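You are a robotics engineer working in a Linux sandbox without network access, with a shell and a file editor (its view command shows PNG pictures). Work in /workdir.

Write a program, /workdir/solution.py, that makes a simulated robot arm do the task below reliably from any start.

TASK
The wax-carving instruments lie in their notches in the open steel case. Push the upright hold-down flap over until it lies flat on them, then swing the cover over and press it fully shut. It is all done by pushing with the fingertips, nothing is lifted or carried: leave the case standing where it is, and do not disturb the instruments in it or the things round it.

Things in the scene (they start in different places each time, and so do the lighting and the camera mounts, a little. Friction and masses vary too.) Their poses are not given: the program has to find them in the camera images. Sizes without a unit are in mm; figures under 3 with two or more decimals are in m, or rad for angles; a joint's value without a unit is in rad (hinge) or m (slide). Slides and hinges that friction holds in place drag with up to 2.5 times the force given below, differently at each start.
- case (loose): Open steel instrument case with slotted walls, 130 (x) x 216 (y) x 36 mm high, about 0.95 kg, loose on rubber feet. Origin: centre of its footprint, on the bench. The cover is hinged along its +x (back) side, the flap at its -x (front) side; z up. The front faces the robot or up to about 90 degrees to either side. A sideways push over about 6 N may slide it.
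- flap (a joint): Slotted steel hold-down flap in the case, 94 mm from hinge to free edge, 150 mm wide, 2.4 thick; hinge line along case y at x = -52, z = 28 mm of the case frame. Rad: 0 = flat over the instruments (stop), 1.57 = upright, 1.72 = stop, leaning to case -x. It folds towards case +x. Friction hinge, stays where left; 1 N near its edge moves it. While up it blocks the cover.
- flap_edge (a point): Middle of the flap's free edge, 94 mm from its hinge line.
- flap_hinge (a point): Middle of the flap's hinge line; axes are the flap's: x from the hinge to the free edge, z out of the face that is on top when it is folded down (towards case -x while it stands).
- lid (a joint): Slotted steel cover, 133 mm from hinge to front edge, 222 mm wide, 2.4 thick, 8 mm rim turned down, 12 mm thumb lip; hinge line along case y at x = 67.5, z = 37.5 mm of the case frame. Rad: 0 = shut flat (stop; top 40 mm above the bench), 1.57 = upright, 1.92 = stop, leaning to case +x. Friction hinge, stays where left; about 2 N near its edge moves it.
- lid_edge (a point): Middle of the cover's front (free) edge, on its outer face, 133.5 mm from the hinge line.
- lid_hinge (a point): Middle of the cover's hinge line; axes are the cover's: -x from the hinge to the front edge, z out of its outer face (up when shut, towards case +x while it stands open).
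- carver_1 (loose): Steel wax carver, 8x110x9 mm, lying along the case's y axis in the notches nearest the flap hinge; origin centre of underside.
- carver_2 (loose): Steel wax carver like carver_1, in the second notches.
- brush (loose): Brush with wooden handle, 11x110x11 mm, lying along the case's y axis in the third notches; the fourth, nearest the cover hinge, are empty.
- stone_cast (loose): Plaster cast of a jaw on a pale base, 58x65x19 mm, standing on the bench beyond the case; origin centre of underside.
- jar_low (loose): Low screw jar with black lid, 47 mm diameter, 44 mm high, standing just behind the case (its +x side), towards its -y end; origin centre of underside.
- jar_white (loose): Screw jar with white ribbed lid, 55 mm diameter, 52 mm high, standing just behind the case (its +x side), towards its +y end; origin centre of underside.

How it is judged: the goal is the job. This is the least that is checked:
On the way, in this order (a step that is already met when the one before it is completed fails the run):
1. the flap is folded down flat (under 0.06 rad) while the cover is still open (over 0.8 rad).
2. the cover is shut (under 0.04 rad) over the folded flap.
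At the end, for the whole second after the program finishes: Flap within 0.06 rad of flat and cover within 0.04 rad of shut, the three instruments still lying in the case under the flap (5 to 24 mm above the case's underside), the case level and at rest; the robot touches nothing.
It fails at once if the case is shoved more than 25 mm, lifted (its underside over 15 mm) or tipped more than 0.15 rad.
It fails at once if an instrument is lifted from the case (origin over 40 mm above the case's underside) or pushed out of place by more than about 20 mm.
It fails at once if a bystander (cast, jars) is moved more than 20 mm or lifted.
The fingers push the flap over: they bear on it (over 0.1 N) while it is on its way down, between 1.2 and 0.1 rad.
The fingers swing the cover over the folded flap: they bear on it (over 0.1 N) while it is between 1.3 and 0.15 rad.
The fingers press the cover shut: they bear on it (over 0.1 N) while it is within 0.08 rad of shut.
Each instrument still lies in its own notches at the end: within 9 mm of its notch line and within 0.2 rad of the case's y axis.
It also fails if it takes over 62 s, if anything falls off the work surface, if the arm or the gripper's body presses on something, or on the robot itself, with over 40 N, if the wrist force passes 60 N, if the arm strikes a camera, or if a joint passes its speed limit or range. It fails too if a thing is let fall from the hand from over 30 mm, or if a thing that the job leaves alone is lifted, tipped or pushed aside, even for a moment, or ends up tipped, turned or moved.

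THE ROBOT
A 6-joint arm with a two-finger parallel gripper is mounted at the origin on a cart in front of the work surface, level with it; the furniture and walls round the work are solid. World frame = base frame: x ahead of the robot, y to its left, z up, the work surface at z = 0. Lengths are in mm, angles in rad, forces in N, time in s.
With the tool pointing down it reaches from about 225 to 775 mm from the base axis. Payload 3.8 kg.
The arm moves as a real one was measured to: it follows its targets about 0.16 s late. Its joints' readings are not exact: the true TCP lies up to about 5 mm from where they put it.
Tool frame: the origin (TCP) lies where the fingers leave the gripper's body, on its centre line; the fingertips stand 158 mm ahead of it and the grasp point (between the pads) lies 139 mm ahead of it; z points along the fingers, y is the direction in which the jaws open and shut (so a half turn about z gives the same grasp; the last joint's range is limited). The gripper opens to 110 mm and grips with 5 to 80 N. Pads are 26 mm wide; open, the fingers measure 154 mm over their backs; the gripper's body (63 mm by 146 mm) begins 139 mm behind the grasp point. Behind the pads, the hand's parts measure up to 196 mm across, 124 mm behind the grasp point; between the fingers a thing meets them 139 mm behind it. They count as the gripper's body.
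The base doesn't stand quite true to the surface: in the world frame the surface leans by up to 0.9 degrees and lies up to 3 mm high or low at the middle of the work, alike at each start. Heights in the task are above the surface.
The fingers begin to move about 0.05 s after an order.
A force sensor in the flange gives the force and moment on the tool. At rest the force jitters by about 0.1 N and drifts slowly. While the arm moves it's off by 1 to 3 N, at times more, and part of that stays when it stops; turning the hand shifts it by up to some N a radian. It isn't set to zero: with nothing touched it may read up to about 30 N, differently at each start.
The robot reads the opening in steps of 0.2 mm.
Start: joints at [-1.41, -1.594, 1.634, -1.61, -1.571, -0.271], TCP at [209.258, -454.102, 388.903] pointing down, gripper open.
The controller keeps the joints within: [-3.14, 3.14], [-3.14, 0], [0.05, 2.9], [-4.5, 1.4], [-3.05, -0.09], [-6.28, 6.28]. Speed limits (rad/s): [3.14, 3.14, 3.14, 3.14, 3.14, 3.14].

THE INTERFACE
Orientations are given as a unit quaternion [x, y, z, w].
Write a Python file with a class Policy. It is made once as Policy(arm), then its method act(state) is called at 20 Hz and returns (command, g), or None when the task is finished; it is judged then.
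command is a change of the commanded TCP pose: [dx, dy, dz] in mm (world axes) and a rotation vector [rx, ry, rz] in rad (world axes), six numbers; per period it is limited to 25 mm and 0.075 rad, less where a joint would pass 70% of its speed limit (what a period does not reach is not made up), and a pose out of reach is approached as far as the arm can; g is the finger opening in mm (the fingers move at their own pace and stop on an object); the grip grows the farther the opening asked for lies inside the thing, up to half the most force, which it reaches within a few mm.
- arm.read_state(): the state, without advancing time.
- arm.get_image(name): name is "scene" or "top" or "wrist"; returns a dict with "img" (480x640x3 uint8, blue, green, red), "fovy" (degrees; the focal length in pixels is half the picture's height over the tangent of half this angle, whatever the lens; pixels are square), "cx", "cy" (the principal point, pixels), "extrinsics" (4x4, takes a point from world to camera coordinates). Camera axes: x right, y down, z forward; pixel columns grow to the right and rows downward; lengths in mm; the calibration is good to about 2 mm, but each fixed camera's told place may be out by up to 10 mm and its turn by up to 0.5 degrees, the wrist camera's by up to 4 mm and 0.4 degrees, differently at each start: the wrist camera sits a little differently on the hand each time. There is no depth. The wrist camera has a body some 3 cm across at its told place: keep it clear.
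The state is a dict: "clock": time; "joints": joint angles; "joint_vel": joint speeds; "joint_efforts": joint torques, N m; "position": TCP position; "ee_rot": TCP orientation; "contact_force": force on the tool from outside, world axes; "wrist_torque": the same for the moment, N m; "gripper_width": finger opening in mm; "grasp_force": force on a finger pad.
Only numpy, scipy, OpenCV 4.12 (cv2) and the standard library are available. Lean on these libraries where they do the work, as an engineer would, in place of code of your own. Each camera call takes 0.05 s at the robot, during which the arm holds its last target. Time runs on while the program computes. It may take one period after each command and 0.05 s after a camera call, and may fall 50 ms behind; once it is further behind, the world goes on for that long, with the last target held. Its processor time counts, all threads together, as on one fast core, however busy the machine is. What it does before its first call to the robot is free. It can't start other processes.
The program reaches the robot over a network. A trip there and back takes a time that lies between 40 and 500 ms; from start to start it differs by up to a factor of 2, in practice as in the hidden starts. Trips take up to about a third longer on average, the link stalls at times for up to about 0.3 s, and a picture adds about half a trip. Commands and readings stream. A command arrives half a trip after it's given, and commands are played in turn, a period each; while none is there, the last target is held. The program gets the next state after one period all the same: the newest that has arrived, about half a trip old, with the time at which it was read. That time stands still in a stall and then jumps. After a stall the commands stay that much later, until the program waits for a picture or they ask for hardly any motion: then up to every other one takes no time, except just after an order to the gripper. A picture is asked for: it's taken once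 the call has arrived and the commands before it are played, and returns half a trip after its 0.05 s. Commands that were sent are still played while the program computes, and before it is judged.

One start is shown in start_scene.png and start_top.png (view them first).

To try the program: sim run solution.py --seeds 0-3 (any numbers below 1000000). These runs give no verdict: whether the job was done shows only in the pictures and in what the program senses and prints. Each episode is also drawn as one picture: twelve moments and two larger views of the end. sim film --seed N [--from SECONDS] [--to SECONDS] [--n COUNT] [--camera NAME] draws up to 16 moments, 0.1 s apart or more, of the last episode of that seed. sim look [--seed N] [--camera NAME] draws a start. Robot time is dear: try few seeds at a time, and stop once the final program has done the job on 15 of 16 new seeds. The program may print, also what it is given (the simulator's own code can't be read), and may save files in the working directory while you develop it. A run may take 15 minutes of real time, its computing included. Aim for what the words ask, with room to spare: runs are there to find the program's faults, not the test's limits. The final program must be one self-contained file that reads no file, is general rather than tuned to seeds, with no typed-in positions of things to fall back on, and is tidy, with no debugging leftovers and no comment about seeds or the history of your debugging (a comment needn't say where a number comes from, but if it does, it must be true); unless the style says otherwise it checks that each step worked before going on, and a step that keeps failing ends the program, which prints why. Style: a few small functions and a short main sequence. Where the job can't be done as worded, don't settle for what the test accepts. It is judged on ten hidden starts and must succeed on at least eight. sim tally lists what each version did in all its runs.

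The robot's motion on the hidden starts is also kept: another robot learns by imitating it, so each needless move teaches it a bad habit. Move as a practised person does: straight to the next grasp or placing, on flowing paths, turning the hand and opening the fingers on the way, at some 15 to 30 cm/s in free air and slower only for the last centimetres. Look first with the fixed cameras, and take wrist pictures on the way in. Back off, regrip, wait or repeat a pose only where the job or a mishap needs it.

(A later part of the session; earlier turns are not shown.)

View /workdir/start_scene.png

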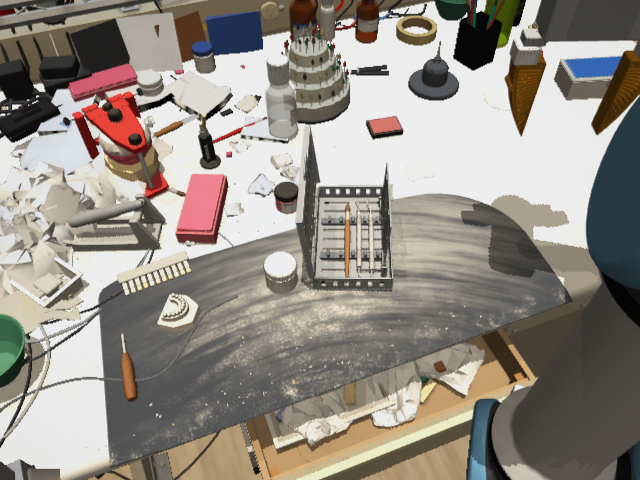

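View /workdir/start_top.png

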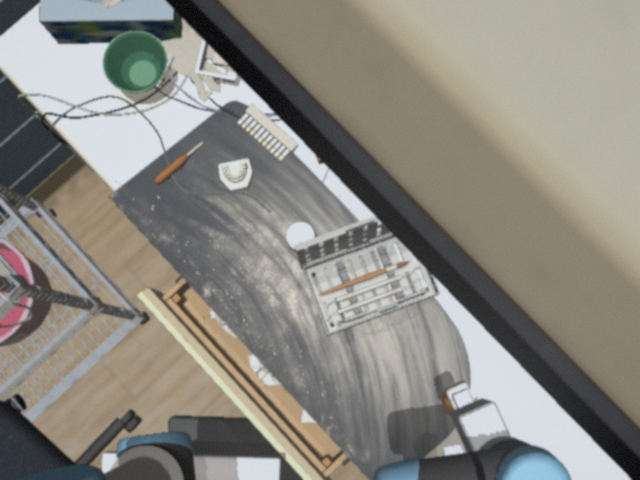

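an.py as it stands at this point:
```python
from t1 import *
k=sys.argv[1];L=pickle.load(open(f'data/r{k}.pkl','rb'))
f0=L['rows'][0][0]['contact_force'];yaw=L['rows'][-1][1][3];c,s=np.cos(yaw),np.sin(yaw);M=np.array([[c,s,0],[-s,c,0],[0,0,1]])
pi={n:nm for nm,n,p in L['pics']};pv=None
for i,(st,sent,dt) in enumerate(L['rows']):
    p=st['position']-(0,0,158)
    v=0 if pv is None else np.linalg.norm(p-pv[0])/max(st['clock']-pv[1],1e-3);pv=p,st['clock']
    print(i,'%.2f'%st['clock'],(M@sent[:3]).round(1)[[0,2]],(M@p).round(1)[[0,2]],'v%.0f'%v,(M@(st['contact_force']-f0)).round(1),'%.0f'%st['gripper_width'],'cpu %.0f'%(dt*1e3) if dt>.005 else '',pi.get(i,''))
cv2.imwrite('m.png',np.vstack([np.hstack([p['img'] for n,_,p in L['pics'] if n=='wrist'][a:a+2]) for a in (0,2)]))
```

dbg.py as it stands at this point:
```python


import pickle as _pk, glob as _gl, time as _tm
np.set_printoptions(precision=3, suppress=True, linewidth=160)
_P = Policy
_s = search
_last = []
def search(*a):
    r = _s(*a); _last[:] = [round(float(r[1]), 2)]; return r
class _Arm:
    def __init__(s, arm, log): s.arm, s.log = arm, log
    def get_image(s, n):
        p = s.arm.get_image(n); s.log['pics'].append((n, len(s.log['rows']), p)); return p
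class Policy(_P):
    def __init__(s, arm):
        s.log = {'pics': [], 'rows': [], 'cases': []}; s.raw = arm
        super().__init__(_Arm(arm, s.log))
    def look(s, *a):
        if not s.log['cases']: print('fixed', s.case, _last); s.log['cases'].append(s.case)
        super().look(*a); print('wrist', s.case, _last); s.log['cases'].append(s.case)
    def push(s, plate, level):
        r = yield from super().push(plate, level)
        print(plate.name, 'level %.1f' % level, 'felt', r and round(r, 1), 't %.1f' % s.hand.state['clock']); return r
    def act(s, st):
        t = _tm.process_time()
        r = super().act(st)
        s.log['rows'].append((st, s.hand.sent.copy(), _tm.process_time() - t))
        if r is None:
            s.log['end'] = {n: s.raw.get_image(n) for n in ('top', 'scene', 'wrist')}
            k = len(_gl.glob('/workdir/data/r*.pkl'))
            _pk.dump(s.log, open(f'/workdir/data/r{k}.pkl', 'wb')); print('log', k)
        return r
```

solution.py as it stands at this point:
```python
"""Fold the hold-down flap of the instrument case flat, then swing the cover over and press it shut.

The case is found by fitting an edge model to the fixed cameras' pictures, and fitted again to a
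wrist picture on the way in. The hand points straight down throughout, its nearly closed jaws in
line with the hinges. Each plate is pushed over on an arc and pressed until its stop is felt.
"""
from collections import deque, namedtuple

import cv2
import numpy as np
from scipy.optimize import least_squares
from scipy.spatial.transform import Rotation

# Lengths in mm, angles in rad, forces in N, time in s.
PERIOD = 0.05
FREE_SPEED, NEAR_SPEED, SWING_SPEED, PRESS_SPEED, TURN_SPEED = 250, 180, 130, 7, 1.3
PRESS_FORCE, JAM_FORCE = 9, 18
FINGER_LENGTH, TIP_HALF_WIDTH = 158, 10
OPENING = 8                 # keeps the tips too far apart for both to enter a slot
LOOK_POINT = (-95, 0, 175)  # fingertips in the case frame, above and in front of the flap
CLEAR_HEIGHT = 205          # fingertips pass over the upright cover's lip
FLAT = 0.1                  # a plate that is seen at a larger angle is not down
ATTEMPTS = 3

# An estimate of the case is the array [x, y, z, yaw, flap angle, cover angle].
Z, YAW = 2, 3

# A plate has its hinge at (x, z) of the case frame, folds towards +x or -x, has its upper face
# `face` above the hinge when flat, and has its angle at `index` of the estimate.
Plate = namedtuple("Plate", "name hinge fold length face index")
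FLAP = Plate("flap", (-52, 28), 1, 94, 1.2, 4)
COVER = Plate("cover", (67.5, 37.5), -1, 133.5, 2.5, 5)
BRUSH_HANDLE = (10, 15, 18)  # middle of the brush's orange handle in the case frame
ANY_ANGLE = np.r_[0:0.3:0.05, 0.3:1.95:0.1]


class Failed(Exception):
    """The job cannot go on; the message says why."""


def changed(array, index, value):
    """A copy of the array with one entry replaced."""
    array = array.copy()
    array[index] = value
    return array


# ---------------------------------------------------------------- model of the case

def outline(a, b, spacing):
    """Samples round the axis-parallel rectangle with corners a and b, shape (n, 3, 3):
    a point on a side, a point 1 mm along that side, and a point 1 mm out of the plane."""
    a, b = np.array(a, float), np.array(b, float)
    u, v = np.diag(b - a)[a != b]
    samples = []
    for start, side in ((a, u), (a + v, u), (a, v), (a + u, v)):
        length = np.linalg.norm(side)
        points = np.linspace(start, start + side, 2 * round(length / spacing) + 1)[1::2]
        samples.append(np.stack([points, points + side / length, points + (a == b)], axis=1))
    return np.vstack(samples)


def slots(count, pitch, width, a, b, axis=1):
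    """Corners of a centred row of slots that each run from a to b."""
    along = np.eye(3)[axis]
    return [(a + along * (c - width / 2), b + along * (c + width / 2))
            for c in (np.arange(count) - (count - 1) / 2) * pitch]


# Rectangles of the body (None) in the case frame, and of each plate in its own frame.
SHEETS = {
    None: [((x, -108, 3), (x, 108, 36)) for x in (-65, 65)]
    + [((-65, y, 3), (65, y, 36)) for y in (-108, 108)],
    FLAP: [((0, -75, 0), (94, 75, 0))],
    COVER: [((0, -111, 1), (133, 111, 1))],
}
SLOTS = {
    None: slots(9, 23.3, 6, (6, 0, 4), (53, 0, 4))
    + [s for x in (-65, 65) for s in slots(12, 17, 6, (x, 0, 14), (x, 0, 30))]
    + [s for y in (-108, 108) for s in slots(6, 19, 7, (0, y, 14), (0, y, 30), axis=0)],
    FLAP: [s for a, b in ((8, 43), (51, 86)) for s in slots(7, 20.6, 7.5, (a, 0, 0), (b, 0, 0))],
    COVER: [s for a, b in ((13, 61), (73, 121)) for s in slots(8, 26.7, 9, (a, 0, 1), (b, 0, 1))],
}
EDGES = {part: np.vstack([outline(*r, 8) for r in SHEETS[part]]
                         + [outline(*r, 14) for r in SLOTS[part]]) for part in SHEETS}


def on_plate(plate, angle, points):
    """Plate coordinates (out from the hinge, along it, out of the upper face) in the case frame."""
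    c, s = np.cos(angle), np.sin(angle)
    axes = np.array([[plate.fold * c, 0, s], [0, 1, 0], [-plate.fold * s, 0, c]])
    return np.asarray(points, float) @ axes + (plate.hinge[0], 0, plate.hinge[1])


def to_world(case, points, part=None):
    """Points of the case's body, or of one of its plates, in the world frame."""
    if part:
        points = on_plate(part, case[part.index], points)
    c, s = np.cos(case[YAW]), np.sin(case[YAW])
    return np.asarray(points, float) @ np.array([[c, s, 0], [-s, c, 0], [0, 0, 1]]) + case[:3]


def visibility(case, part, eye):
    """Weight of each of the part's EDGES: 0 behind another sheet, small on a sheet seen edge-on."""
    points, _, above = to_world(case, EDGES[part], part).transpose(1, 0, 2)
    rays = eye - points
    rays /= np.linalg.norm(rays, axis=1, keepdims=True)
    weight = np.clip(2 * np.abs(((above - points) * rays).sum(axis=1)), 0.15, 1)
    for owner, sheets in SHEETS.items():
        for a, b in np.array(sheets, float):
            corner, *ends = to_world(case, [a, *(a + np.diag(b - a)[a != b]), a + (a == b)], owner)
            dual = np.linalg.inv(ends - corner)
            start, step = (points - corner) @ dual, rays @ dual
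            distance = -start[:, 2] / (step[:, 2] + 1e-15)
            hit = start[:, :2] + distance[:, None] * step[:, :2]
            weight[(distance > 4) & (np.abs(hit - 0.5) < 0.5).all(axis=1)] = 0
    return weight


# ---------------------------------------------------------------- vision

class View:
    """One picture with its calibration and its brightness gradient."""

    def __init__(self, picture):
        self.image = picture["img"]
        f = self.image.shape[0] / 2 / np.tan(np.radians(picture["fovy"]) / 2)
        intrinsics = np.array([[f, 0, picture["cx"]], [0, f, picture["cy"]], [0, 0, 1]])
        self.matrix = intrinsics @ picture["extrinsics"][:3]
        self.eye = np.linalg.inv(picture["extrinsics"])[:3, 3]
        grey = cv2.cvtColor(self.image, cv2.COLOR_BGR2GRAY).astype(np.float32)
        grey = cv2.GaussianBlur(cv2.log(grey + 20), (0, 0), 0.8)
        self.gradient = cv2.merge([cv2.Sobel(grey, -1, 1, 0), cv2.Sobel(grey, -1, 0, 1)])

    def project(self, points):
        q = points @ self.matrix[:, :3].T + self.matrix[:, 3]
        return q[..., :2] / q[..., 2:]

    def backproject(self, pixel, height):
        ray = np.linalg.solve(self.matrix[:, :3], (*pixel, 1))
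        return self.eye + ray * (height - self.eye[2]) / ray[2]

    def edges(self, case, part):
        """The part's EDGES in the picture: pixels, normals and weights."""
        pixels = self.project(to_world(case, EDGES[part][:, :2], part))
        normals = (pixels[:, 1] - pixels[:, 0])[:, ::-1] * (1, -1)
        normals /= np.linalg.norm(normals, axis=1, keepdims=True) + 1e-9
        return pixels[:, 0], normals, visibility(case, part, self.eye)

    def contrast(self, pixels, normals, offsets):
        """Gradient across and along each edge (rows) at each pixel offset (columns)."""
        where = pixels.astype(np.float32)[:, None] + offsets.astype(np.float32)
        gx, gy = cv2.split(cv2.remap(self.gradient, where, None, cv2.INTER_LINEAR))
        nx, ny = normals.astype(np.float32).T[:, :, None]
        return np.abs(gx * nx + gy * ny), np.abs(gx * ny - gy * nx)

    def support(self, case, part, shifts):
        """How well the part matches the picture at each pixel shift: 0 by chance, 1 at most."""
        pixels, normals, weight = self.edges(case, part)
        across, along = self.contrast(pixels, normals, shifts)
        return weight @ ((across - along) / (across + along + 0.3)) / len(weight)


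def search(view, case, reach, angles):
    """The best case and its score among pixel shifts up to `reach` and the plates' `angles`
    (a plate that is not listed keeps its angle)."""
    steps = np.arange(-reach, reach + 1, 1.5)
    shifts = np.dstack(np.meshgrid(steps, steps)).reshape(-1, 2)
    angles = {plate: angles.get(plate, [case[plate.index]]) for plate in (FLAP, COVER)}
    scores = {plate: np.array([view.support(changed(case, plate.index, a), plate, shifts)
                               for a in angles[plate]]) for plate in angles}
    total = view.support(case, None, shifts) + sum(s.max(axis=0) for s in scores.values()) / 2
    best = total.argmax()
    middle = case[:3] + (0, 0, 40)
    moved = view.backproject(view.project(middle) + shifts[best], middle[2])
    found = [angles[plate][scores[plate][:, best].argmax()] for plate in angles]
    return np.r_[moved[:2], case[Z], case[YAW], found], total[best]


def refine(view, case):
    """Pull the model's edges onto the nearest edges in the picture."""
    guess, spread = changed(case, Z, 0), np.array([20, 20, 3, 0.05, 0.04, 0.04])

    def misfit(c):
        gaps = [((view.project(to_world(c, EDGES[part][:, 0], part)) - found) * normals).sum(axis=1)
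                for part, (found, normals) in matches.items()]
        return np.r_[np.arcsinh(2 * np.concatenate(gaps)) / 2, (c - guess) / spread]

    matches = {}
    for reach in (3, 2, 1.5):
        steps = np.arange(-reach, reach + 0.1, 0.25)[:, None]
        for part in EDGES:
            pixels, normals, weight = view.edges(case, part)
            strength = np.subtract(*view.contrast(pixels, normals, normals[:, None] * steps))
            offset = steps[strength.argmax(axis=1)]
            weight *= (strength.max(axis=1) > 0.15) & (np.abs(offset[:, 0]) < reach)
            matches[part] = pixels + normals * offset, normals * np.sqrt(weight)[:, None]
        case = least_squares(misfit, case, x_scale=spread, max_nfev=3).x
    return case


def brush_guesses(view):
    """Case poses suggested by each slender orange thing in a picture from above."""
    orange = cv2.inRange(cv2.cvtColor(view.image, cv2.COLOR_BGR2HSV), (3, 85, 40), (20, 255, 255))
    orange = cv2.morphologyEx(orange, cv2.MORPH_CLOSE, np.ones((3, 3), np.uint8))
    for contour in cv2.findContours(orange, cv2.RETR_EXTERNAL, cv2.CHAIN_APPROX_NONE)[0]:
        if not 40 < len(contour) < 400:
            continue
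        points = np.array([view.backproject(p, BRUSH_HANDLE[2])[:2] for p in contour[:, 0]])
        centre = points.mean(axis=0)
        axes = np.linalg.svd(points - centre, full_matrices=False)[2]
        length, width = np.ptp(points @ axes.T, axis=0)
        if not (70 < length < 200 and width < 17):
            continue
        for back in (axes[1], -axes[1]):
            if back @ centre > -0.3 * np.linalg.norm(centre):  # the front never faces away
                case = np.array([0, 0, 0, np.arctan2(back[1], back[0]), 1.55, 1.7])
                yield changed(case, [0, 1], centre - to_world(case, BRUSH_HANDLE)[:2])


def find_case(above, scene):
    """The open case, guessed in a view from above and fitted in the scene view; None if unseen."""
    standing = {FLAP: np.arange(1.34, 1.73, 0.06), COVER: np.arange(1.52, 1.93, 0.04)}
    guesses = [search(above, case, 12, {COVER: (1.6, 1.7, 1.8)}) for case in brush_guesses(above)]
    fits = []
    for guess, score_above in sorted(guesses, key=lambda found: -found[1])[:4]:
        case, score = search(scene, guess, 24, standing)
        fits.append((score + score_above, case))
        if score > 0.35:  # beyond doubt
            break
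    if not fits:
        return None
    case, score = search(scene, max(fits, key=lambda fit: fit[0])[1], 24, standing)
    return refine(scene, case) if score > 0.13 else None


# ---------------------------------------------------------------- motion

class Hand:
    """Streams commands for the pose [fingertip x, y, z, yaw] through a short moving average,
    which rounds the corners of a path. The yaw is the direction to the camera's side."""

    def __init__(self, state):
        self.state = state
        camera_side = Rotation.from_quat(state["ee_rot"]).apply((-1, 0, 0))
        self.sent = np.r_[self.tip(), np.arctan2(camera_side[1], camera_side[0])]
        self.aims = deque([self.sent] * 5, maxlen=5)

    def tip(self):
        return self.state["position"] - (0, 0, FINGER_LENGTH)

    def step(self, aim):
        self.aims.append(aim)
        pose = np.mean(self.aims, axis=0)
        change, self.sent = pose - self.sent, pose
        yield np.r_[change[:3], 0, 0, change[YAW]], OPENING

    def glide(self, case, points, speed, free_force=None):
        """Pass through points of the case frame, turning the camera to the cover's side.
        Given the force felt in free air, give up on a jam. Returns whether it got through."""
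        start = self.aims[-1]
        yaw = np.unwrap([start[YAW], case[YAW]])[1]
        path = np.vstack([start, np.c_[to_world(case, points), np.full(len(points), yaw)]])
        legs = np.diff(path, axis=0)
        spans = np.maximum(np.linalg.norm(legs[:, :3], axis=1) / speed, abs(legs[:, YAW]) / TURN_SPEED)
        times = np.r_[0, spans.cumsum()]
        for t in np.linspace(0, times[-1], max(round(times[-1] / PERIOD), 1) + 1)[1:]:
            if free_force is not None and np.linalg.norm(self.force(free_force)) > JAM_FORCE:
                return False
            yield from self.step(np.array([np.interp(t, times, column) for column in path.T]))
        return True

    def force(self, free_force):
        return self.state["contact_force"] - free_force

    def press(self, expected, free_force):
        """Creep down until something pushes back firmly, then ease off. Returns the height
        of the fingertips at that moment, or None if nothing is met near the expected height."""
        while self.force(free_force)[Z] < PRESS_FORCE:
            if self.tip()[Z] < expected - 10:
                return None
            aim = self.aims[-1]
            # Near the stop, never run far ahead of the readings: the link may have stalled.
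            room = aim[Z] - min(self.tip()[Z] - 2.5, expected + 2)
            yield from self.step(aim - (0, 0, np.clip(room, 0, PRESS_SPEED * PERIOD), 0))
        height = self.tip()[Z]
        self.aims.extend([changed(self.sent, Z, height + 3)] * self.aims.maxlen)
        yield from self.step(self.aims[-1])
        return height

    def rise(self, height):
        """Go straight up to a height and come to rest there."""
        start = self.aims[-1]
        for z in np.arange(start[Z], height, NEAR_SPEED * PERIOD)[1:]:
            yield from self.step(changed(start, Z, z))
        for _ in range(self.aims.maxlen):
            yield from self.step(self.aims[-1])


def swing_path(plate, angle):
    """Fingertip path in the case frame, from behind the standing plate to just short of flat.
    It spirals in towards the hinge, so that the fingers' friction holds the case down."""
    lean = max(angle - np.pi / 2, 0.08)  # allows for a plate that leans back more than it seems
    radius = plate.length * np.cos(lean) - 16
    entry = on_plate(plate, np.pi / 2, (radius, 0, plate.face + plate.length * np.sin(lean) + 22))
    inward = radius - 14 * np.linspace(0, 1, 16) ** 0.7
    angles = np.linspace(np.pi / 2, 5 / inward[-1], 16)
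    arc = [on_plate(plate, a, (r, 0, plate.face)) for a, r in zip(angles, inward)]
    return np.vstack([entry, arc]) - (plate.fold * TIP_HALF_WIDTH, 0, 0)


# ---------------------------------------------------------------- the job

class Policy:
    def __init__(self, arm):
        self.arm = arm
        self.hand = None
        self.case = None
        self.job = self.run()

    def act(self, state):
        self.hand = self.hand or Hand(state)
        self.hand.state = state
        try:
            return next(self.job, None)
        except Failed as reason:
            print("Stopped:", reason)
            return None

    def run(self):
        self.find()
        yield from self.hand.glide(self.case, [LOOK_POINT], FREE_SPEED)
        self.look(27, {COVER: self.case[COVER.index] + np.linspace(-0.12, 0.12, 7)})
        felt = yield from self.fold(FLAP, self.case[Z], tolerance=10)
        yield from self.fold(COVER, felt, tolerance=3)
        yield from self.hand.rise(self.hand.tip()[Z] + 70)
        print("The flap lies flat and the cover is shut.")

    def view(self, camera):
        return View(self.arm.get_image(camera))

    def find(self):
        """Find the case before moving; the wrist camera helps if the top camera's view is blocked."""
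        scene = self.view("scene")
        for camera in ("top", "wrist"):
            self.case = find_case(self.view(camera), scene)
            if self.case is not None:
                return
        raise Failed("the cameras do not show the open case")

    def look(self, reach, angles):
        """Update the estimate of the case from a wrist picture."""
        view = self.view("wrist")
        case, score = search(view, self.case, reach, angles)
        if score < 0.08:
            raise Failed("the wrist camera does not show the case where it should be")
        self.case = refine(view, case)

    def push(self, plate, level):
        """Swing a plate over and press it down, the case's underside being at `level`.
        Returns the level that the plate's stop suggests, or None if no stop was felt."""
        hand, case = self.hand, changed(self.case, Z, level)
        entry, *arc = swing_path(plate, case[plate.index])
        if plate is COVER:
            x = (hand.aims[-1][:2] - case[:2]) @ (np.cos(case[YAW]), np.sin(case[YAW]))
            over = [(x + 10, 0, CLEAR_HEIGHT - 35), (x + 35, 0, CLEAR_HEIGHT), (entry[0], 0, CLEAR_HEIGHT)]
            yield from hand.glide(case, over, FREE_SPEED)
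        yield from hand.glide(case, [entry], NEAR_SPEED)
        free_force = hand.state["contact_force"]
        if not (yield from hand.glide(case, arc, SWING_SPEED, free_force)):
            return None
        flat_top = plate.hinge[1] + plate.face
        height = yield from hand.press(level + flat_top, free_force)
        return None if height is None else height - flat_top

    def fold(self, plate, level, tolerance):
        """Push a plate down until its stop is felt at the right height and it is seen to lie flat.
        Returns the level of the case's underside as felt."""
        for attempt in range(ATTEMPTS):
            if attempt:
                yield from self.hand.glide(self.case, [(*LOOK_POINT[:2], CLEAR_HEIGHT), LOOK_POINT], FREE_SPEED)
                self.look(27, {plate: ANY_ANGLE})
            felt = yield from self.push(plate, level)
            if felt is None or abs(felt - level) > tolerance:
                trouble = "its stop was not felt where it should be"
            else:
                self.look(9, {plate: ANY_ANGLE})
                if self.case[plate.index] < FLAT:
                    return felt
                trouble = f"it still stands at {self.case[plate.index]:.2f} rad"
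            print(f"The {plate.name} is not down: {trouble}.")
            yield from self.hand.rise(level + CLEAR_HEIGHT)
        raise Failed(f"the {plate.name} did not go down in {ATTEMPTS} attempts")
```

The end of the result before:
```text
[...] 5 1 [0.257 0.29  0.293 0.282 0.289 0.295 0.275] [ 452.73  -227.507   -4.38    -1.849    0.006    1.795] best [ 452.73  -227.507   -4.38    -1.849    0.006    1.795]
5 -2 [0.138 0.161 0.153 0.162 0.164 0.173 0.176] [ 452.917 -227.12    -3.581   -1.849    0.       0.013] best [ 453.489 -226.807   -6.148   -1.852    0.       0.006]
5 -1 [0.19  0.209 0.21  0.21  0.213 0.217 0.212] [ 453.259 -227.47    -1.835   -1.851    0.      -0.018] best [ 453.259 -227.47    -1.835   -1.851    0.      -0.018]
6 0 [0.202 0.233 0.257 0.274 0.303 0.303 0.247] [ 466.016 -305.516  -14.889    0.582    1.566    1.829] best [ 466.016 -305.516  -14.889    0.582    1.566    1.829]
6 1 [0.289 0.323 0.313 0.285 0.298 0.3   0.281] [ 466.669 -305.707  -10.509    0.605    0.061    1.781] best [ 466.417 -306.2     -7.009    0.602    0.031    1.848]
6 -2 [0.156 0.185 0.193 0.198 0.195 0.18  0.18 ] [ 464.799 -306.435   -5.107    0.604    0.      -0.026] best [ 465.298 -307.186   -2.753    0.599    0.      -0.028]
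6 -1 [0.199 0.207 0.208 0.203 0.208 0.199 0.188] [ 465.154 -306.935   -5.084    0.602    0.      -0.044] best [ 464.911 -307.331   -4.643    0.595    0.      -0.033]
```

```bash
cd /workdir; python3 - <<'E'
s=open('solution.py').read()
s=s.replace("FINGER_LENGTH, TIP_HALF_WIDTH = 158, 10\n","FINGER_LENGTH, TIP_HALF_WIDTH = 158, 10\nBENCH = -7                  # the bench's height in the arm's readings, measured by touch\n")
s=s.replace("changed(case, Z, 0), np.array([20, 20, 3,","changed(case, Z, BENCH), np.array([20, 20, 2,")
s=s.replace("np.array([0, 0, 0, np.arctan2(back[1]","np.array([0, 0, BENCH, np.arctan2(back[1]")
open('solution.py','w').write(s)
E
cat > t6.py <<'E'
import pickle,sys
from solution import *
np.set_printoptions(precision=2,suppress=True,linewidth=200,legacy='1.25')
O=np.zeros((1,2))
for k in map(int,sys.argv[1:]):
    L=pickle.load(open(f'data/r{k}.pkl','rb'));P=[View(p) for n,_,p in L['pics'] if n=='wrist'];F={n:View(p) for n,_,p in L['pics']}
    c=find_case(F['top'],F['scene']);print(k,'fixed',c)
    c,s=search(P[0],changed(c,Z,BENCH),27,{COVER:c[5]+np.linspace(-.12,.12,7)});c=refine(P[0],c);print('  look',c,round(s,2),'neg',[search(P[0],c,6,{pl:[0]})[0][0]*0+round(max(P[0].support(changed(c,pl.index,0),pl,np.dstack(np.meshgrid(*[np.arange(-3,4)]*2)).reshape(-1,2))),2) for pl in (FLAP,COVER)])
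    for v,pl in ((P[1],FLAP),(P[-1],COVER)):
        c,s=search(v,c,9,{pl:ANY_ANGLE});c=refine(v,c);print('  ',c,round(s,2),np.array([v.support(changed(c,pl.index,a),pl,O)[0] for a in ANY_ANGLE]))
E
OMP_NUM_THREADS=1 python3 t6.py 0 1 2 3 4 5 6
```

```text
0 fixed [ 505.46 -236.45   -5.08   -1.07    1.51    1.71]
  look [ 497.32 -238.05  -10.7    -1.08    1.52    1.74] 0.25 neg [0.05, 0.3]
   [ 496.23 -235.92   -9.85   -1.08    0.04    1.73] 0.33 [ 0.19  0.23  0.17  0.06  0.01  0.01  0.02  0.01  0.01 -0.02  0.01  0.01  0.02  0.02  0.01  0.01  0.05  0.02  0.03  0.03  0.05  0.05  0.04]
   [ 496.94 -236.09   -7.68   -1.07    0.04    0.02] 0.32 [0.38 0.35 0.26 0.23 0.2  0.19 0.16 0.13 0.1  0.1  0.03 0.03 0.06 0.03 0.03 0.06 0.02 0.02 0.03 0.02 0.02 0.01 0.03]
1 fixed [ 463.27 -285.32  -10.98   -1.63    1.6     1.73]
  look [ 463.94 -292.16   -8.17   -1.64    1.6     1.77] 0.28 neg [0.05, 0.14]
   [ 462.68 -291.9    -9.33   -1.64    0.04    1.77] 0.35 [ 0.22  0.23  0.21  0.12  0.09  0.09  0.06  0.02  0.01 -0.    0.04  0.    0.02  0.02  0.02  0.03  0.02  0.03  0.05  0.02  0.    0.06  0.05]
   [ 462.77 -290.41   -6.29   -1.64    0.04    0.02] 0.33 [0.38 0.27 0.18 0.1  0.1  0.1  0.11 0.09 0.09 0.08 0.05 0.03 0.02 0.02 0.02 0.01 0.01 0.   0.01 0.01 0.03 0.02 0.02]
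2 fixed [ 509.   -305.13   -6.65   -1.47    1.6     1.77]
  look [ 509.82 -303.88   -8.1    -1.47    1.59    1.79] 0.29 neg [0.01, 0.15]
   [ 507.83 -303.4    -9.16   -1.47    0.03    1.8 ] 0.29 [ 0.2   0.23  0.15  0.06  0.06  0.06  0.01 -0.01 -0.01 -0.01  0.03 -0.    0.01  0.01  0.01  0.01  0.03  0.03  0.06  0.03  0.04  0.03 -0.01]
   [ 507.96 -302.72   -7.98   -1.47    0.03    0.01] 0.26 [ 0.33  0.28  0.19  0.15  0.11  0.11  0.08  0.1   0.05  0.04  0.02  0.    0.02  0.01  0.01 -0.01  0.01  0.    0.02  0.02  0.02  0.03  0.01]
3 fixed [ 491.45 -314.47   -9.24   -0.85    1.36    1.82]
  look [ 505.41 -317.23   -9.84   -0.85    1.37    1.76] 0.31 neg [0.1, 0.19]
   [ 503.59 -315.69  -10.53   -0.85    0.01    1.77] 0.34 [ 0.23  0.21  0.19  0.16  0.09  0.09  0.1   0.01 -0.03 -0.01  0.02  0.02  0.01  0.02  0.02  0.01  0.01  0.04  0.    0.06  0.03  0.08  0.09]
   [ 500.21 -311.76   -7.61   -0.85    0.01   -0.02] 0.34 [ 0.39  0.25  0.15  0.14  0.12  0.12  0.09  0.07  0.07  0.06  0.06  0.03  0.04  0.05  0.04  0.03  0.02  0.    0.01  0.01 -0.    0.02  0.02]
4 fixed [ 487.38 -289.1    -9.81    0.97    1.57    1.63]
  look [ 479.96 -297.11   -8.03    0.97    1.58    1.66] 0.16 neg [0.0, 0.14]
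   [ 479.53 -296.34   -8.94    0.97    0.01    1.65] 0.16 [ 0.15  0.14  0.1   0.05  0.06  0.02  0.05  0.06  0.02  0.01  0.03 -0.    0.    0.01  0.01  0.02  0.04  0.09  0.04  0.04  0.04  0.01  0.02]
   [ 480.21 -294.54   -9.13    0.96    0.01   -0.02] 0.26 [0.3  0.22 0.15 0.16 0.13 0.1  0.12 0.1  0.06 0.05 0.06 0.05 0.06 0.07 0.04 0.03 0.02 0.01 0.02 0.   0.02 0.01 0.03]
5 fixed [ 465.71 -236.06   -5.57   -1.84    1.51    1.79]
  look [ 453.95 -228.94   -9.72   -1.85    1.5     1.72] 0.18 neg [0.05, 0.18]
   [ 452.78 -227.58   -8.59   -1.85    0.07    1.71] 0.26 [ 0.14  0.24  0.2   0.11  0.06  0.06  0.06 -0.    0.02  0.    0.02 -0.    0.02  0.02  0.02  0.02  0.03  0.06  0.07  0.    0.03  0.05 -0.01]
   [ 452.42 -228.79   -4.59   -1.85    0.07    0.02] 0.26 [ 0.31  0.27  0.18  0.12  0.11  0.11  0.1   0.1   0.09  0.06  0.05  0.04  0.    0.02 -0.   -0.01 -0.01 -0.    0.01  0.01  0.01  0.01  0.01]
6 fixed [ 467.51 -312.82   -8.53    0.59    1.55    1.65]
  look [ 465.43 -304.77  -11.24    0.59    1.56    1.76] 0.22 neg [0.05, 0.21]
   [ 465.6  -306.37  -11.53    0.59    0.06    1.76] 0.33 [ 0.18  0.27  0.23  0.14  0.06  0.06  0.04 -0.02 -0.    0.03  0.01  0.01  0.02  0.02  0.02  0.01  0.02  0.03  0.04  0.04  0.06  0.08  0.07]
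   [ 464.64 -307.65   -9.15    0.59    0.06    0.02] 0.25 [ 0.34  0.29  0.24  0.22  0.2   0.15  0.15  0.14  0.11  0.12  0.09  0.07  0.07  0.06  0.04 -0.    0.   -0.01  0.01  0.01  0.02  0.03  0.04]
```

```bash
cd /workdir; python3 - <<'E'
s=open('solution.py').read()
def rep(a,b):
    global s
    assert a in s,a
    s=s.replace(a,b)
rep('''    """One picture with its calibration and its brightness gradient."""''','''    """One picture: its calibration, its orange parts (brush, fingers) and the rest's gradient."""''')
rep('''        self.image = picture["img"]
        f = self.image.shape[0]''','''        image = picture["img"]
        f = image.shape[0]''')
rep('''        grey = cv2.cvtColor(self.image, cv2.COLOR_BGR2GRAY)''','''        orange = cv2.inRange(cv2.cvtColor(image, cv2.COLOR_BGR2HSV), (3, 85, 40), (22, 255, 255))
        self.orange = cv2.morphologyEx(orange, cv2.MORPH_CLOSE, np.ones((3, 3), np.uint8))
        grey = cv2.cvtColor(image, cv2.COLOR_BGR2GRAY)''')
rep('''cv2.Sobel(grey, -1, 0, 1)])
''','''cv2.Sobel(grey, -1, 0, 1)])
        self.gradient[self.orange > 0] = 0
''')
rep('''    orange = cv2.inRange(cv2.cvtColor(view.image, cv2.COLOR_BGR2HSV), (3, 85, 40), (20, 255, 255))
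    orange = cv2.morphologyEx(orange, cv2.MORPH_CLOSE, np.ones((3, 3), np.uint8))
    for contour in cv2.findContours(orange,''','''    for contour in cv2.findContours(view.orange,''')
rep("FLAT = 0.1                  # a plate that is seen at a larger angle is not down","DOWN = 0.25                 # a plate seen at a larger angle has not come down with the fingers")
rep("< FLAT:","< DOWN:")
rep('''LOOK_POINT = (-95, 0, 175)  # fingertips in the case frame, above and in front of the flap
''','''LOOK_X, LOOK_Z = -95, 165   # fingertips in the case frame for the wrist picture on the way in
''')
rep('''        yield from self.hand.glide(self.case, [LOOK_POINT], FREE_SPEED)
        self.look(27, {COVER: self.case[COVER.index] + np.linspace(-0.12, 0.12, 7)})
        felt = yield from self.fold(FLAP, self.case[Z], tolerance=10)
''','''        yield from self.approach({COVER: self.case[COVER.index] + np.linspace(-0.12, 0.12, 7)})
        felt = yield from self.fold(FLAP, BENCH, tolerance=7)
''')
rep('''                yield from self.hand.glide(self.case, [(*LOOK_POINT[:2], CLEAR_HEIGHT), LOOK_POINT], FREE_SPEED)
                self.look(27, {plate: ANY_ANGLE})
''','''                yield from self.approach({plate: ANY_ANGLE})
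''')
rep('''    def push(self''','''    def approach(self, angles):
        """Move in above the front of the case and look at it while starting down."""
        yield from self.hand.glide(self.case, [(LOOK_X, 0, LOOK_Z + 25)], FREE_SPEED)
        yield from self.hand.glide(self.case, [(LOOK_X, 0, LOOK_Z)], SWING_SPEED)
        self.look(27, angles)

    def push(self''')
rep("Push a plate down until its stop is felt at the right height and it is seen to lie flat.","Push a plate over until its stop is felt at the right height and it is seen to be down.")
open('solution.py','w').write(s)
for f in ('t3.py','t4.py'):
    t=open(f).read().replace('v.image','v.img');
    t=t.replace('from solution import *','from solution import *\n_i=View.__init__\ndef _j(s,p): _i(s,p);s.img=p["img"]\nView.__init__=_j');open(f,'w').write(t)
E
OMP_NUM_THREADS=1 python3 t6.py 0 1 2 3 4 5 6;OMP_NUM_THREADS=1 python3 t3.py
```

```text
0 fixed [ 505.48 -236.48   -5.11   -1.07    1.51    1.71]
  look [ 497.31 -238.05  -10.65   -1.08    1.52    1.74] 0.25 neg [0.05, 0.29]
   [ 496.35 -235.89   -9.09   -1.08    0.03    1.73] 0.32 [ 0.22  0.23  0.15  0.06  0.05  0.03  0.    0.01  0.01 -0.01  0.   -0.   -0.   -0.   -0.    0.    0.03 -0.01  0.01 -0.    0.05  0.03 -0.  ]
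   [ 496.73 -235.73   -7.48   -1.08    0.03    0.02] 0.3 [0.38 0.35 0.26 0.22 0.2  0.18 0.16 0.12 0.08 0.08 0.03 0.01 0.02 0.02 0.02 0.04 0.02 0.02 0.02 0.02 0.02 0.01 0.02]
1 fixed [ 463.04 -284.14  -10.71   -1.63    1.59    1.73]
  look [ 464.43 -291.81   -8.23   -1.64    1.6     1.77] 0.28 neg [0.07, 0.13]
   [ 462.99 -291.73   -9.06   -1.64    0.04    1.77] 0.32 [ 0.2   0.24  0.18  0.09  0.07  0.05  0.05 -0.    0.   -0.01  0.01 -0.01 -0.01 -0.   -0.    0.    0.01  0.01  0.02  0.   -0.02  0.02  0.02]
   [ 462.81 -290.25   -6.15   -1.64    0.04    0.02] 0.29 [0.36 0.25 0.16 0.09 0.09 0.1  0.08 0.08 0.1  0.08 0.04 0.03 0.01 0.01 0.02 0.01 0.01 0.01 0.01 0.01 0.02 0.03 0.03]
2 fixed [ 508.93 -305.     -6.52   -1.47    1.6     1.77]
  look [ 509.81 -303.86   -8.22   -1.47    1.59    1.79] 0.3 neg [0.04, 0.15]
   [ 507.88 -303.57   -8.76   -1.47    0.01    1.8 ] 0.27 [ 0.18  0.19  0.12  0.04  0.02  0.01  0.   -0.03 -0.02 -0.03 -0.01 -0.01 -0.01 -0.   -0.   -0.    0.01 -0.    0.01 -0.02 -0.01 -0.03 -0.04]
   [ 507.99 -302.59   -8.25   -1.47    0.01    0.01] 0.25 [ 0.34  0.27  0.19  0.14  0.12  0.1   0.1   0.09  0.06  0.06  0.03 -0.    0.01 -0.01  0.   -0.01  0.01  0.    0.02  0.02  0.02  0.02  0.01]
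3 fixed [ 491.45 -314.48   -9.27   -0.85    1.36    1.82]
  look [ 505.4  -317.22   -9.79   -0.85    1.36    1.76] 0.31 neg [0.08, 0.19]
   [ 503.61 -315.52  -10.     -0.85    0.01    1.77] 0.3 [ 0.2   0.18  0.15  0.14  0.06  0.05  0.04 -0.03 -0.04 -0.04  0.   -0.01 -0.01 -0.    0.   -0.    0.    0.01 -0.02  0.03  0.    0.03  0.04]
   [ 500.59 -312.     -8.7    -0.85    0.01    0.  ] 0.31 [0.39 0.26 0.17 0.12 0.15 0.11 0.09 0.09 0.09 0.08 0.05 0.04 0.04 0.05 0.06 0.03 0.03 0.   0.01 0.01 0.01 0.03 0.02]
4 fixed [ 487.36 -289.06   -9.79    0.97    1.57    1.63]
  look [ 480.12 -297.18   -8.2     0.97    1.58    1.66] 0.16 neg [0.02, 0.13]
   [ 480.27 -296.02   -7.63    0.97    0.04    1.66] 0.13 [ 0.1   0.12  0.06  0.04  0.01  0.01  0.01  0.01 -0.02 -0.01  0.01 -0.01 -0.01 -0.    0.    0.01  0.02  0.05  0.02 -0.    0.02 -0.01  0.01]
   [ 480.29 -294.68   -9.09    0.97    0.04   -0.  ] 0.22 [0.29 0.2  0.15 0.16 0.14 0.12 0.12 0.11 0.07 0.05 0.06 0.05 0.05 0.07 0.03 0.03 0.02 0.01 0.02 0.   0.02 0.02 0.04]
5 fixed [ 465.61 -236.26   -5.52   -1.84    1.51    1.78]
  look [ 453.95 -229.21   -9.93   -1.85    1.51    1.71] 0.17 neg [0.07, 0.18]
   [ 452.81 -228.2    -8.12   -1.85    0.07    1.7 ] 0.24 [ 0.15  0.21  0.2   0.09  0.03  0.02  0.04 -0.01  0.   -0.01  0.02 -0.02 -0.01 -0.    0.01  0.01 -0.01  0.02  0.03 -0.04 -0.    0.03 -0.02]
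   [ 452.52 -228.55   -4.14   -1.85    0.07    0.02] 0.23 [ 0.31  0.23  0.15  0.09  0.08  0.09  0.1   0.09  0.1   0.07  0.07  0.02  0.01  0.01 -0.   -0.02 -0.01 -0.    0.01  0.01  0.02  0.02  0.02]
6 fixed [ 467.51 -312.82   -8.53    0.59    1.55    1.65]
  look [ 465.43 -304.77  -11.28    0.59    1.56    1.76] 0.22 neg [0.06, 0.2]
   [ 465.56 -306.4   -11.48    0.59    0.06    1.76] 0.31 [ 0.17  0.25  0.21  0.11  0.05  0.04  0.02 -0.04 -0.02  0.01 -0.   -0.01 -0.01 -0.    0.   -0.    0.    0.01  0.02  0.01  0.    0.03  0.03]
   [ 464.89 -307.98   -8.91    0.59    0.06   -0.01] 0.23 [ 0.31  0.26  0.21  0.19  0.18  0.17  0.14  0.14  0.11  0.11  0.1   0.08  0.05  0.03  0.03 -0.    0.   -0.01  0.01  0.01  0.02  0.03  0.04]
100 [ 494.62 -265.53   -8.11   -1.78    1.63    1.71] [0.12, 0.09, 0.06] [0.69, 0.7] 0.46
101 [ 500.18 -293.08   -5.47   -0.19    1.51    1.64] [0.26, 0.04] [0.68, 0.7] 0.32
102 [ 452.04 -263.95   -5.08   -1.05    1.59    1.66] [0.12, 0.07, 0.04] [0.77, 0.81] 0.31
103 [ 462.17 -308.76   -8.58    0.59    1.55    1.66] [0.18, 0.02] [0.33, 0.04, 0.3] 0.44
104 [ 494.49 -252.67   -5.96   -1.54    1.43    1.68] [0.15] [0.65, 0.65] 0.35
105 [ 481.66 -215.86   -5.11   -0.44    1.57    1.63] [0.17] [0.77, 0.77] 0.31
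106 [ 502.   -331.67   -6.22   -0.56    1.53    1.75] [0.17, 0.03] [0.48, 0.5] 0.32
107 [ 483.48 -279.66   -7.83    0.23    1.5     1.66] [0.15] [0.3, 0.29] 0.35
108 [ 494.81 -259.43   -5.62   -0.89    1.38    1.66] [0.18, 0.03] [0.67, 0.7] 0.32
109 [ 475.35 -233.52   -4.66   -0.95    1.62    1.64] [0.16, 0.13] [0.81, 0.8] 0.37
110 [ 499.74 -275.26   -6.92   -0.45    1.58    1.77] [0.21, 0.04, 0.02] [0.59, 0.63] 0.35
111 [ 452.73 -316.82   -5.62   -0.      1.45    1.78] [0.11, 0.06, 0.05] [0.45, 0.43] 0.43
112 [ 450.48 -234.05   -6.57   -1.85    1.5     1.79] [0.13, 0.08, 0.04] [0.57, 0.6] 0.36
113 [ 447.4  -317.75   -5.72   -0.13    1.42    1.68] [0.15, 0.04] [0.54, 0.59] 0.32
114 [ 486.59 -318.46   -6.82    0.14    1.38    1.78] [0.18] [0.44, 0.45] 0.3
115 [ 486.99 -264.2    -8.69    0.48    1.49    1.74] [0.21, 0.02] [0.31, 0.04, 0.3] 0.54
116 [ 454.1  -230.04   -8.79    0.85    1.6     1.6 ] [0.13, 0.03] [0.3, 0.07, 0.32] 0.45
117 [ 494.34 -313.51   -7.6    -0.86    1.33    1.88] [0.04] [0.48, 0.55] 0.32
118 [ 499.04 -222.45   -5.43   -1.28    1.52    1.64] [0.11, 0.02] [0.8, 0.8] 0.34
119 [ 501.51 -248.48   -6.56   -1.49    1.45    1.69] [0.15, 0.02] [0.67, 0.71] 0.4
120 [ 494.02 -328.19   -5.75   -0.01    1.43    1.66] [0.17, 0.06] [0.54, 0.53] 0.39
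121 [ 481.75 -301.14   -7.81   -0.22    1.6     1.71] [0.15, 0.02] [0.46, 0.51] 0.37
122 [ 493.79 -314.91   -6.52   -1.29    1.57    1.74] [0.2, 0.12, 0.04] [0.86, 0.84] 0.44
123 [ 485.49 -331.14   -6.66   -1.37    1.41    1.65] [0.12, 0.03, 0.02] [0.56, 0.57] 0.37
124 [ 491.57 -241.67   -6.72    0.27    1.56    1.78] [0.22, 0.03, 0.03] [0.4, 0.4] 0.42
125 [ 495.13 -276.85   -6.73   -1.38    1.44    1.75] [0.09, 0.03] [0.83, 0.81] 0.33
126 [ 444.32 -222.11   -7.37    0.93    1.64    1.65] [0.11, 0.07] [0.28, 0.15, 0.29] 0.48
127 [ 447.51 -309.25   -8.29    0.74    1.66    1.61] [0.11, 0.08, 0.04] [0.22, 0.14, 0.04, 0.29] 0.67
128 [ 482.26 -278.09   -5.29   -0.74    1.59    1.62] [0.13, 0.09] [0.67, 0.69] 0.34
129 [ 467.53 -307.29   -7.43    0.69    1.45    1.76] [0.2, 0.04, 0.02] [0.26, 0.09, 0.03, 0.06, 0.27] 0.85
130 [ 469.83 -325.27   -6.19   -0.73    1.67    1.73] [0.23, 0.06, -0.0] [0.72, 0.71] 0.34
131 [ 483.16 -264.18   -6.76   -1.47    1.56    1.78] [0.2] [0.78, 0.79] 0.31
132 [ 454.4  -239.6    -8.01    0.66    1.57    1.68] [0.11] [0.26, 0.3] 0.33
133 [ 502.66 -275.54   -5.96   -0.24    1.46    1.67] [0.2, 0.05] [0.59, 0.6] 0.41
134 [ 503.53 -276.54   -9.52    0.36    1.55    1.68] [0.08] [0.29, 0.28] 0.32
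135 [ 476.55 -302.06   -9.46    0.97    1.58    1.63] [0.1, 0.05, 0.02] [0.25, 0.14, 0.0, 0.02, 0.27] 0.98
136 [ 449.52 -325.24   -5.15   -0.83    1.62    1.66] [0.16, 0.05] [0.79, 0.8] 0.32
137 [ 494.64 -302.99   -5.46   -0.09    1.45    1.72] [0.2, 0.05] [0.63, 0.64] 0.33
138 [ 478.42 -240.8    -7.73    0.82    1.52    1.75] [0.17, 0.04] [0.33, 0.03, 0.34] 0.48
139 [ 468.64 -266.56   -5.74   -1.69    1.6     1.67] [0.09, 0.02] [0.71, 0.76] 0.33
140 [ 482.88 -260.49   -5.21   -1.26    1.52    1.59] [0.11, 0.03, 0.0] [0.6, 0.62] 0.35
141 [ 487.25 -216.15   -5.09   -1.38    1.69    1.59] [0.09] [0.51, 0.53] 0.31
142 [ 444.99 -321.93   -7.67    0.88    1.46    1.61] [0.13, 0.09, 0.02] [0.35, 0.24, 0.06, 0.38] 0.68
143 [ 468.51 -218.91   -7.07   -0.01    1.64    1.68] [0.13, 0.02, -0.0] [0.38, 0.4] 0.43
144 [ 491.11 -328.45   -7.07   -1.64    1.42    1.67] [0.11, 0.1] [0.06, 0.68, 0.69] 0.56
145 [ 480.28 -304.26   -7.36   -1.29    1.39    1.68] [0.23, 0.05] [0.86, 0.85] 0.39
146 [ 490.51 -289.21   -5.4    -0.93    1.6     1.62] [0.13, 0.02] [0.6, 0.58] 0.39
147 [ 470.36 -290.87   -6.87   -1.32    1.42    1.67] [0.2, 0.03] [0.84, 0.8] 0.39
148 [ 482.11 -270.07   -7.45    0.04    1.6     1.63] [0.12, 0.04, 0.03] [0.32, 0.03, 0.03, 0.03, 0.42] 0.82
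149 [ 448.57 -305.94   -9.41    0.24    1.45    1.79] [0.14, 0.06] [0.29, 0.05, 0.31] 0.49
150 [ 443.36 -222.9    -5.42   -0.94    1.49    1.66] [0.11, 0.03] [0.57, 0.57] 0.37
151 [ 473.02 -292.94   -5.82    0.09    1.53    1.77] [0.16, 0.03] [0.36, 0.37] 0.48
152 [ 456.82 -305.2    -7.84   -0.34    1.58    1.73] [0.19] [0.59, 0.63] 0.39
153 [ 507.29 -261.86   -8.46    0.58    1.63    1.58] [0.13, 0.03, 0.02] [0.24, 0.05, 0.04, 0.01, 0.24] 1.09
154 [ 478.11 -254.68   -4.49   -1.33    1.36    1.73] [0.17, 0.01, 0.01] [0.67, 0.66] 0.5
155 [ 462.35 -236.32   -9.02   -0.04    1.56    1.73] [0.13, 0.08] [0.49, 0.49] 0.46
156 [ 451.6  -336.08   -5.48   -1.69    1.41    1.68] [0.11, 0.05, 0.03] [0.68, 0.67] 0.56
157 [ 458.75 -231.79   -5.57   -1.34    1.52    1.59] [0.11, 0.03] [0.56, 0.59] 0.43
158 [ 500.6  -241.33   -4.96   -0.18    1.46    1.72] [0.21, 0.02] [0.63, 0.64] 0.37
159 [ 490.09 -263.39   -3.45   -1.07    1.37    1.68] [0.17, 0.12] [0.84, 0.86] 0.44
0 [ 481.79 -303.89   -7.62   -1.85    1.53    1.69] None
1 [ 462.99 -284.02  -10.57   -1.63    1.59    1.73] [ 463.23 -284.99  -11.25   -1.64    1.59    1.73]
2 [ 487.35 -215.84  -10.2     0.85    1.59    1.66] None
3 [ 460.03 -303.67   -7.03   -0.21    1.61    1.74] [ 460.03 -303.73   -6.96   -0.21    1.62    1.74]
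4 [ 506.46 -274.35   -6.29   -1.66    1.57    1.74] None
5 [ 505.49 -236.51   -5.29   -1.07    1.51    1.71] [ 505.41 -236.36   -4.85   -1.07    1.51    1.71]
6 [ 491.74 -289.48   -5.87   -0.81    1.49    1.74] [ 491.73 -289.35   -6.05   -0.81    1.48    1.74]
7 [ 480.26 -220.51   -8.28   -1.25    1.46    1.76] [ 480.29 -220.55   -8.35   -1.25    1.46    1.76]
8 [ 481.01 -219.56   -5.94    0.38    1.69    1.73] None
9 [ 498.43 -293.41   -9.65    0.36    1.56    1.72] None
10 [ 455.17 -277.15   -6.88   -1.81    1.41    1.66] None
11 [ 508.89 -304.84   -6.52   -1.47    1.59    1.78] [ 508.77 -304.53   -6.26   -1.47    1.59    1.78]
```

```bash
cd /workdir; python3 - <<'E'
s=open('solution.py').read()
a=s.index('    def look(self')
s=s[:a]+'''    def look(self, reach, angles):
        """Update the estimate of the case from a wrist picture. Returns whether it was seen."""
        view = self.view("wrist")
        case, score = search(view, self.case, reach, angles)
        if score < 0.07:
            return False
        self.case = refine(view, case)
        return True

    def approach(self, angles):
        """Move in above the front of the case and look at it while starting down."""
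        yield from self.hand.glide(self.case, [(LOOK_X, 0, LOOK_Z + 25)], FREE_SPEED)
        yield from self.hand.glide(self.case, [(LOOK_X, 0, LOOK_Z)], SWING_SPEED)
        if not self.look(27, angles):
            raise Failed("the wrist camera does not show the case where it should be")

    def push(self, plate, angle, level):
        """Swing a plate over from `angle` and press it down, the case standing at height `level`.
        Returns the level that the plate's stop suggests, or None if no stop was felt."""
        hand, case = self.hand, changed(self.case, Z, level)
        entry, *arc = swing_path(plate, angle)
        if plate is COVER:
            x = (hand.aims[-1][:2] - case[:2]) @ (np.cos(case[YAW]), np.sin(case[YAW]))
            over = [(x + 10, 0, CLEAR_Z - 35), (x + 35, 0, CLEAR_Z), (entry[0], 0, CLEAR_Z)]
            yield from hand.glide(case, over, FREE_SPEED)
        yield from hand.glide(case, [entry], NEAR_SPEED)
        free_force = hand.state["contact_force"]
        if not (yield from hand.glide(case, arc, SWING_SPEED, free_force)):
            return None
        flat_top = plate.hinge[1] + plate.face
        height = yield from hand.press(level + flat_top, free_force)
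        return None if height is None else height - flat_top

    def fold(self, plate, level, tolerance):
        """Push a plate over until its stop is felt at the right height and it is seen to be down.
        Returns the level of the case's underside as felt."""
        angle = self.case[plate.index]
        for attempt in range(ATTEMPTS):
            if attempt:
                yield from self.approach({plate: ANY_ANGLE})
                angle = max(angle, self.case[plate.index])
            felt = yield from self.push(plate, angle, level)
            if felt is None or abs(felt - level) > tolerance:
                print(f"The {plate.name}'s stop was not felt where it should be.")
            elif not (self.look(9, {plate: ANY_ANGLE}) and self.case[plate.index] < DOWN):
                print(f"The {plate.name} is not seen to be down.")
            else:
                return felt
            yield from self.hand.rise(level + CLEAR_Z)
        raise Failed(f"the {plate.name} did not go down in {ATTEMPTS} attempts")
'''
s=s.replace("CLEAR_HEIGHT = 205          #","CLEAR_Z = 205               #")
s=s.replace('''        spans = np.maximum(np.linalg.norm(legs[:, :3], axis=1) / speed, abs(legs[:, YAW]) / TURN_SPEED)
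        times = np.r_[0, spans.cumsum()]
''','''        travel, turn = np.linalg.norm(legs[:, :3], axis=1), np.abs(legs[:, YAW])
        times = np.r_[0, np.maximum(travel / speed, turn / TURN_SPEED).cumsum()]
''')
open('solution.py','w').write(s)
d=open('dbg.py').read()
d=d.replace("super().look(*a); print('wrist', s.case, _last); s.log['cases'].append(s.case)","r = super().look(*a); print('wrist', s.case, _last); s.log['cases'].append(s.case); return r").replace("push(s, plate, level)","push(s, plate, angle, level)").replace("push(plate, level)","push(plate, angle, level)")
open('dbg.py','w').write(d)
E
cat > fault.py <<'E'

_g = Hand.glide; _n = [0]
def _glide(s, case, points, speed, free_force=None):
    if free_force is not None:
        _n[0] += 1
        if _n[0] in (1, 3):
            yield from _g(s, case, points[:7], speed, free_force); return False
    return (yield from _g(s, case, points, speed, free_force))
Hand.glide = _glide
E
cat solution.py dbg.py fault.py > tryf.py; sim run tryf.py --seeds 135
```

```text
seed 135: ran (19.17 s, 0.78 s of it while the program computed)
  peaks (forces smoothed over 0.04 s; joint_speed as a share of its limit): {'wrist_N': 17.32, 'joint_speed': 0.33}
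  printed:
    fixed [ 487.362 -289.06    -9.791    0.971    1.568    1.634] [0.27]
    wrist [ 479.691 -296.993   -9.147    0.966    1.573    1.64 ] [0.18]
    flap level -7.0 felt None t 3.7
    The flap's stop was not felt where it should be.
    wrist [ 480.35  -296.987  -11.532    0.963    1.121    1.647] [0.26]
    flap level -7.0 felt -8.7 t 8.3
    wrist [ 478.069 -296.569  -11.996    0.962   -0.       1.646] [0.18]
    cover level -8.7 felt None t 10.6
    The cover's stop was not felt where it should be.
    wrist [ 481.257 -295.092  -12.023    0.958   -0.006    1.014] [0.16]
    cover level -8.7 felt -9.0 t 16.6
    wrist [ 478.587 -296.838   -9.914    0.954   -0.006   -0.012] [0.18]
    The flap lies flat and the cover is shut.
    log 7
seed 135 drawn, picture: /workdir/pics/film_20_135.png
1 run
```

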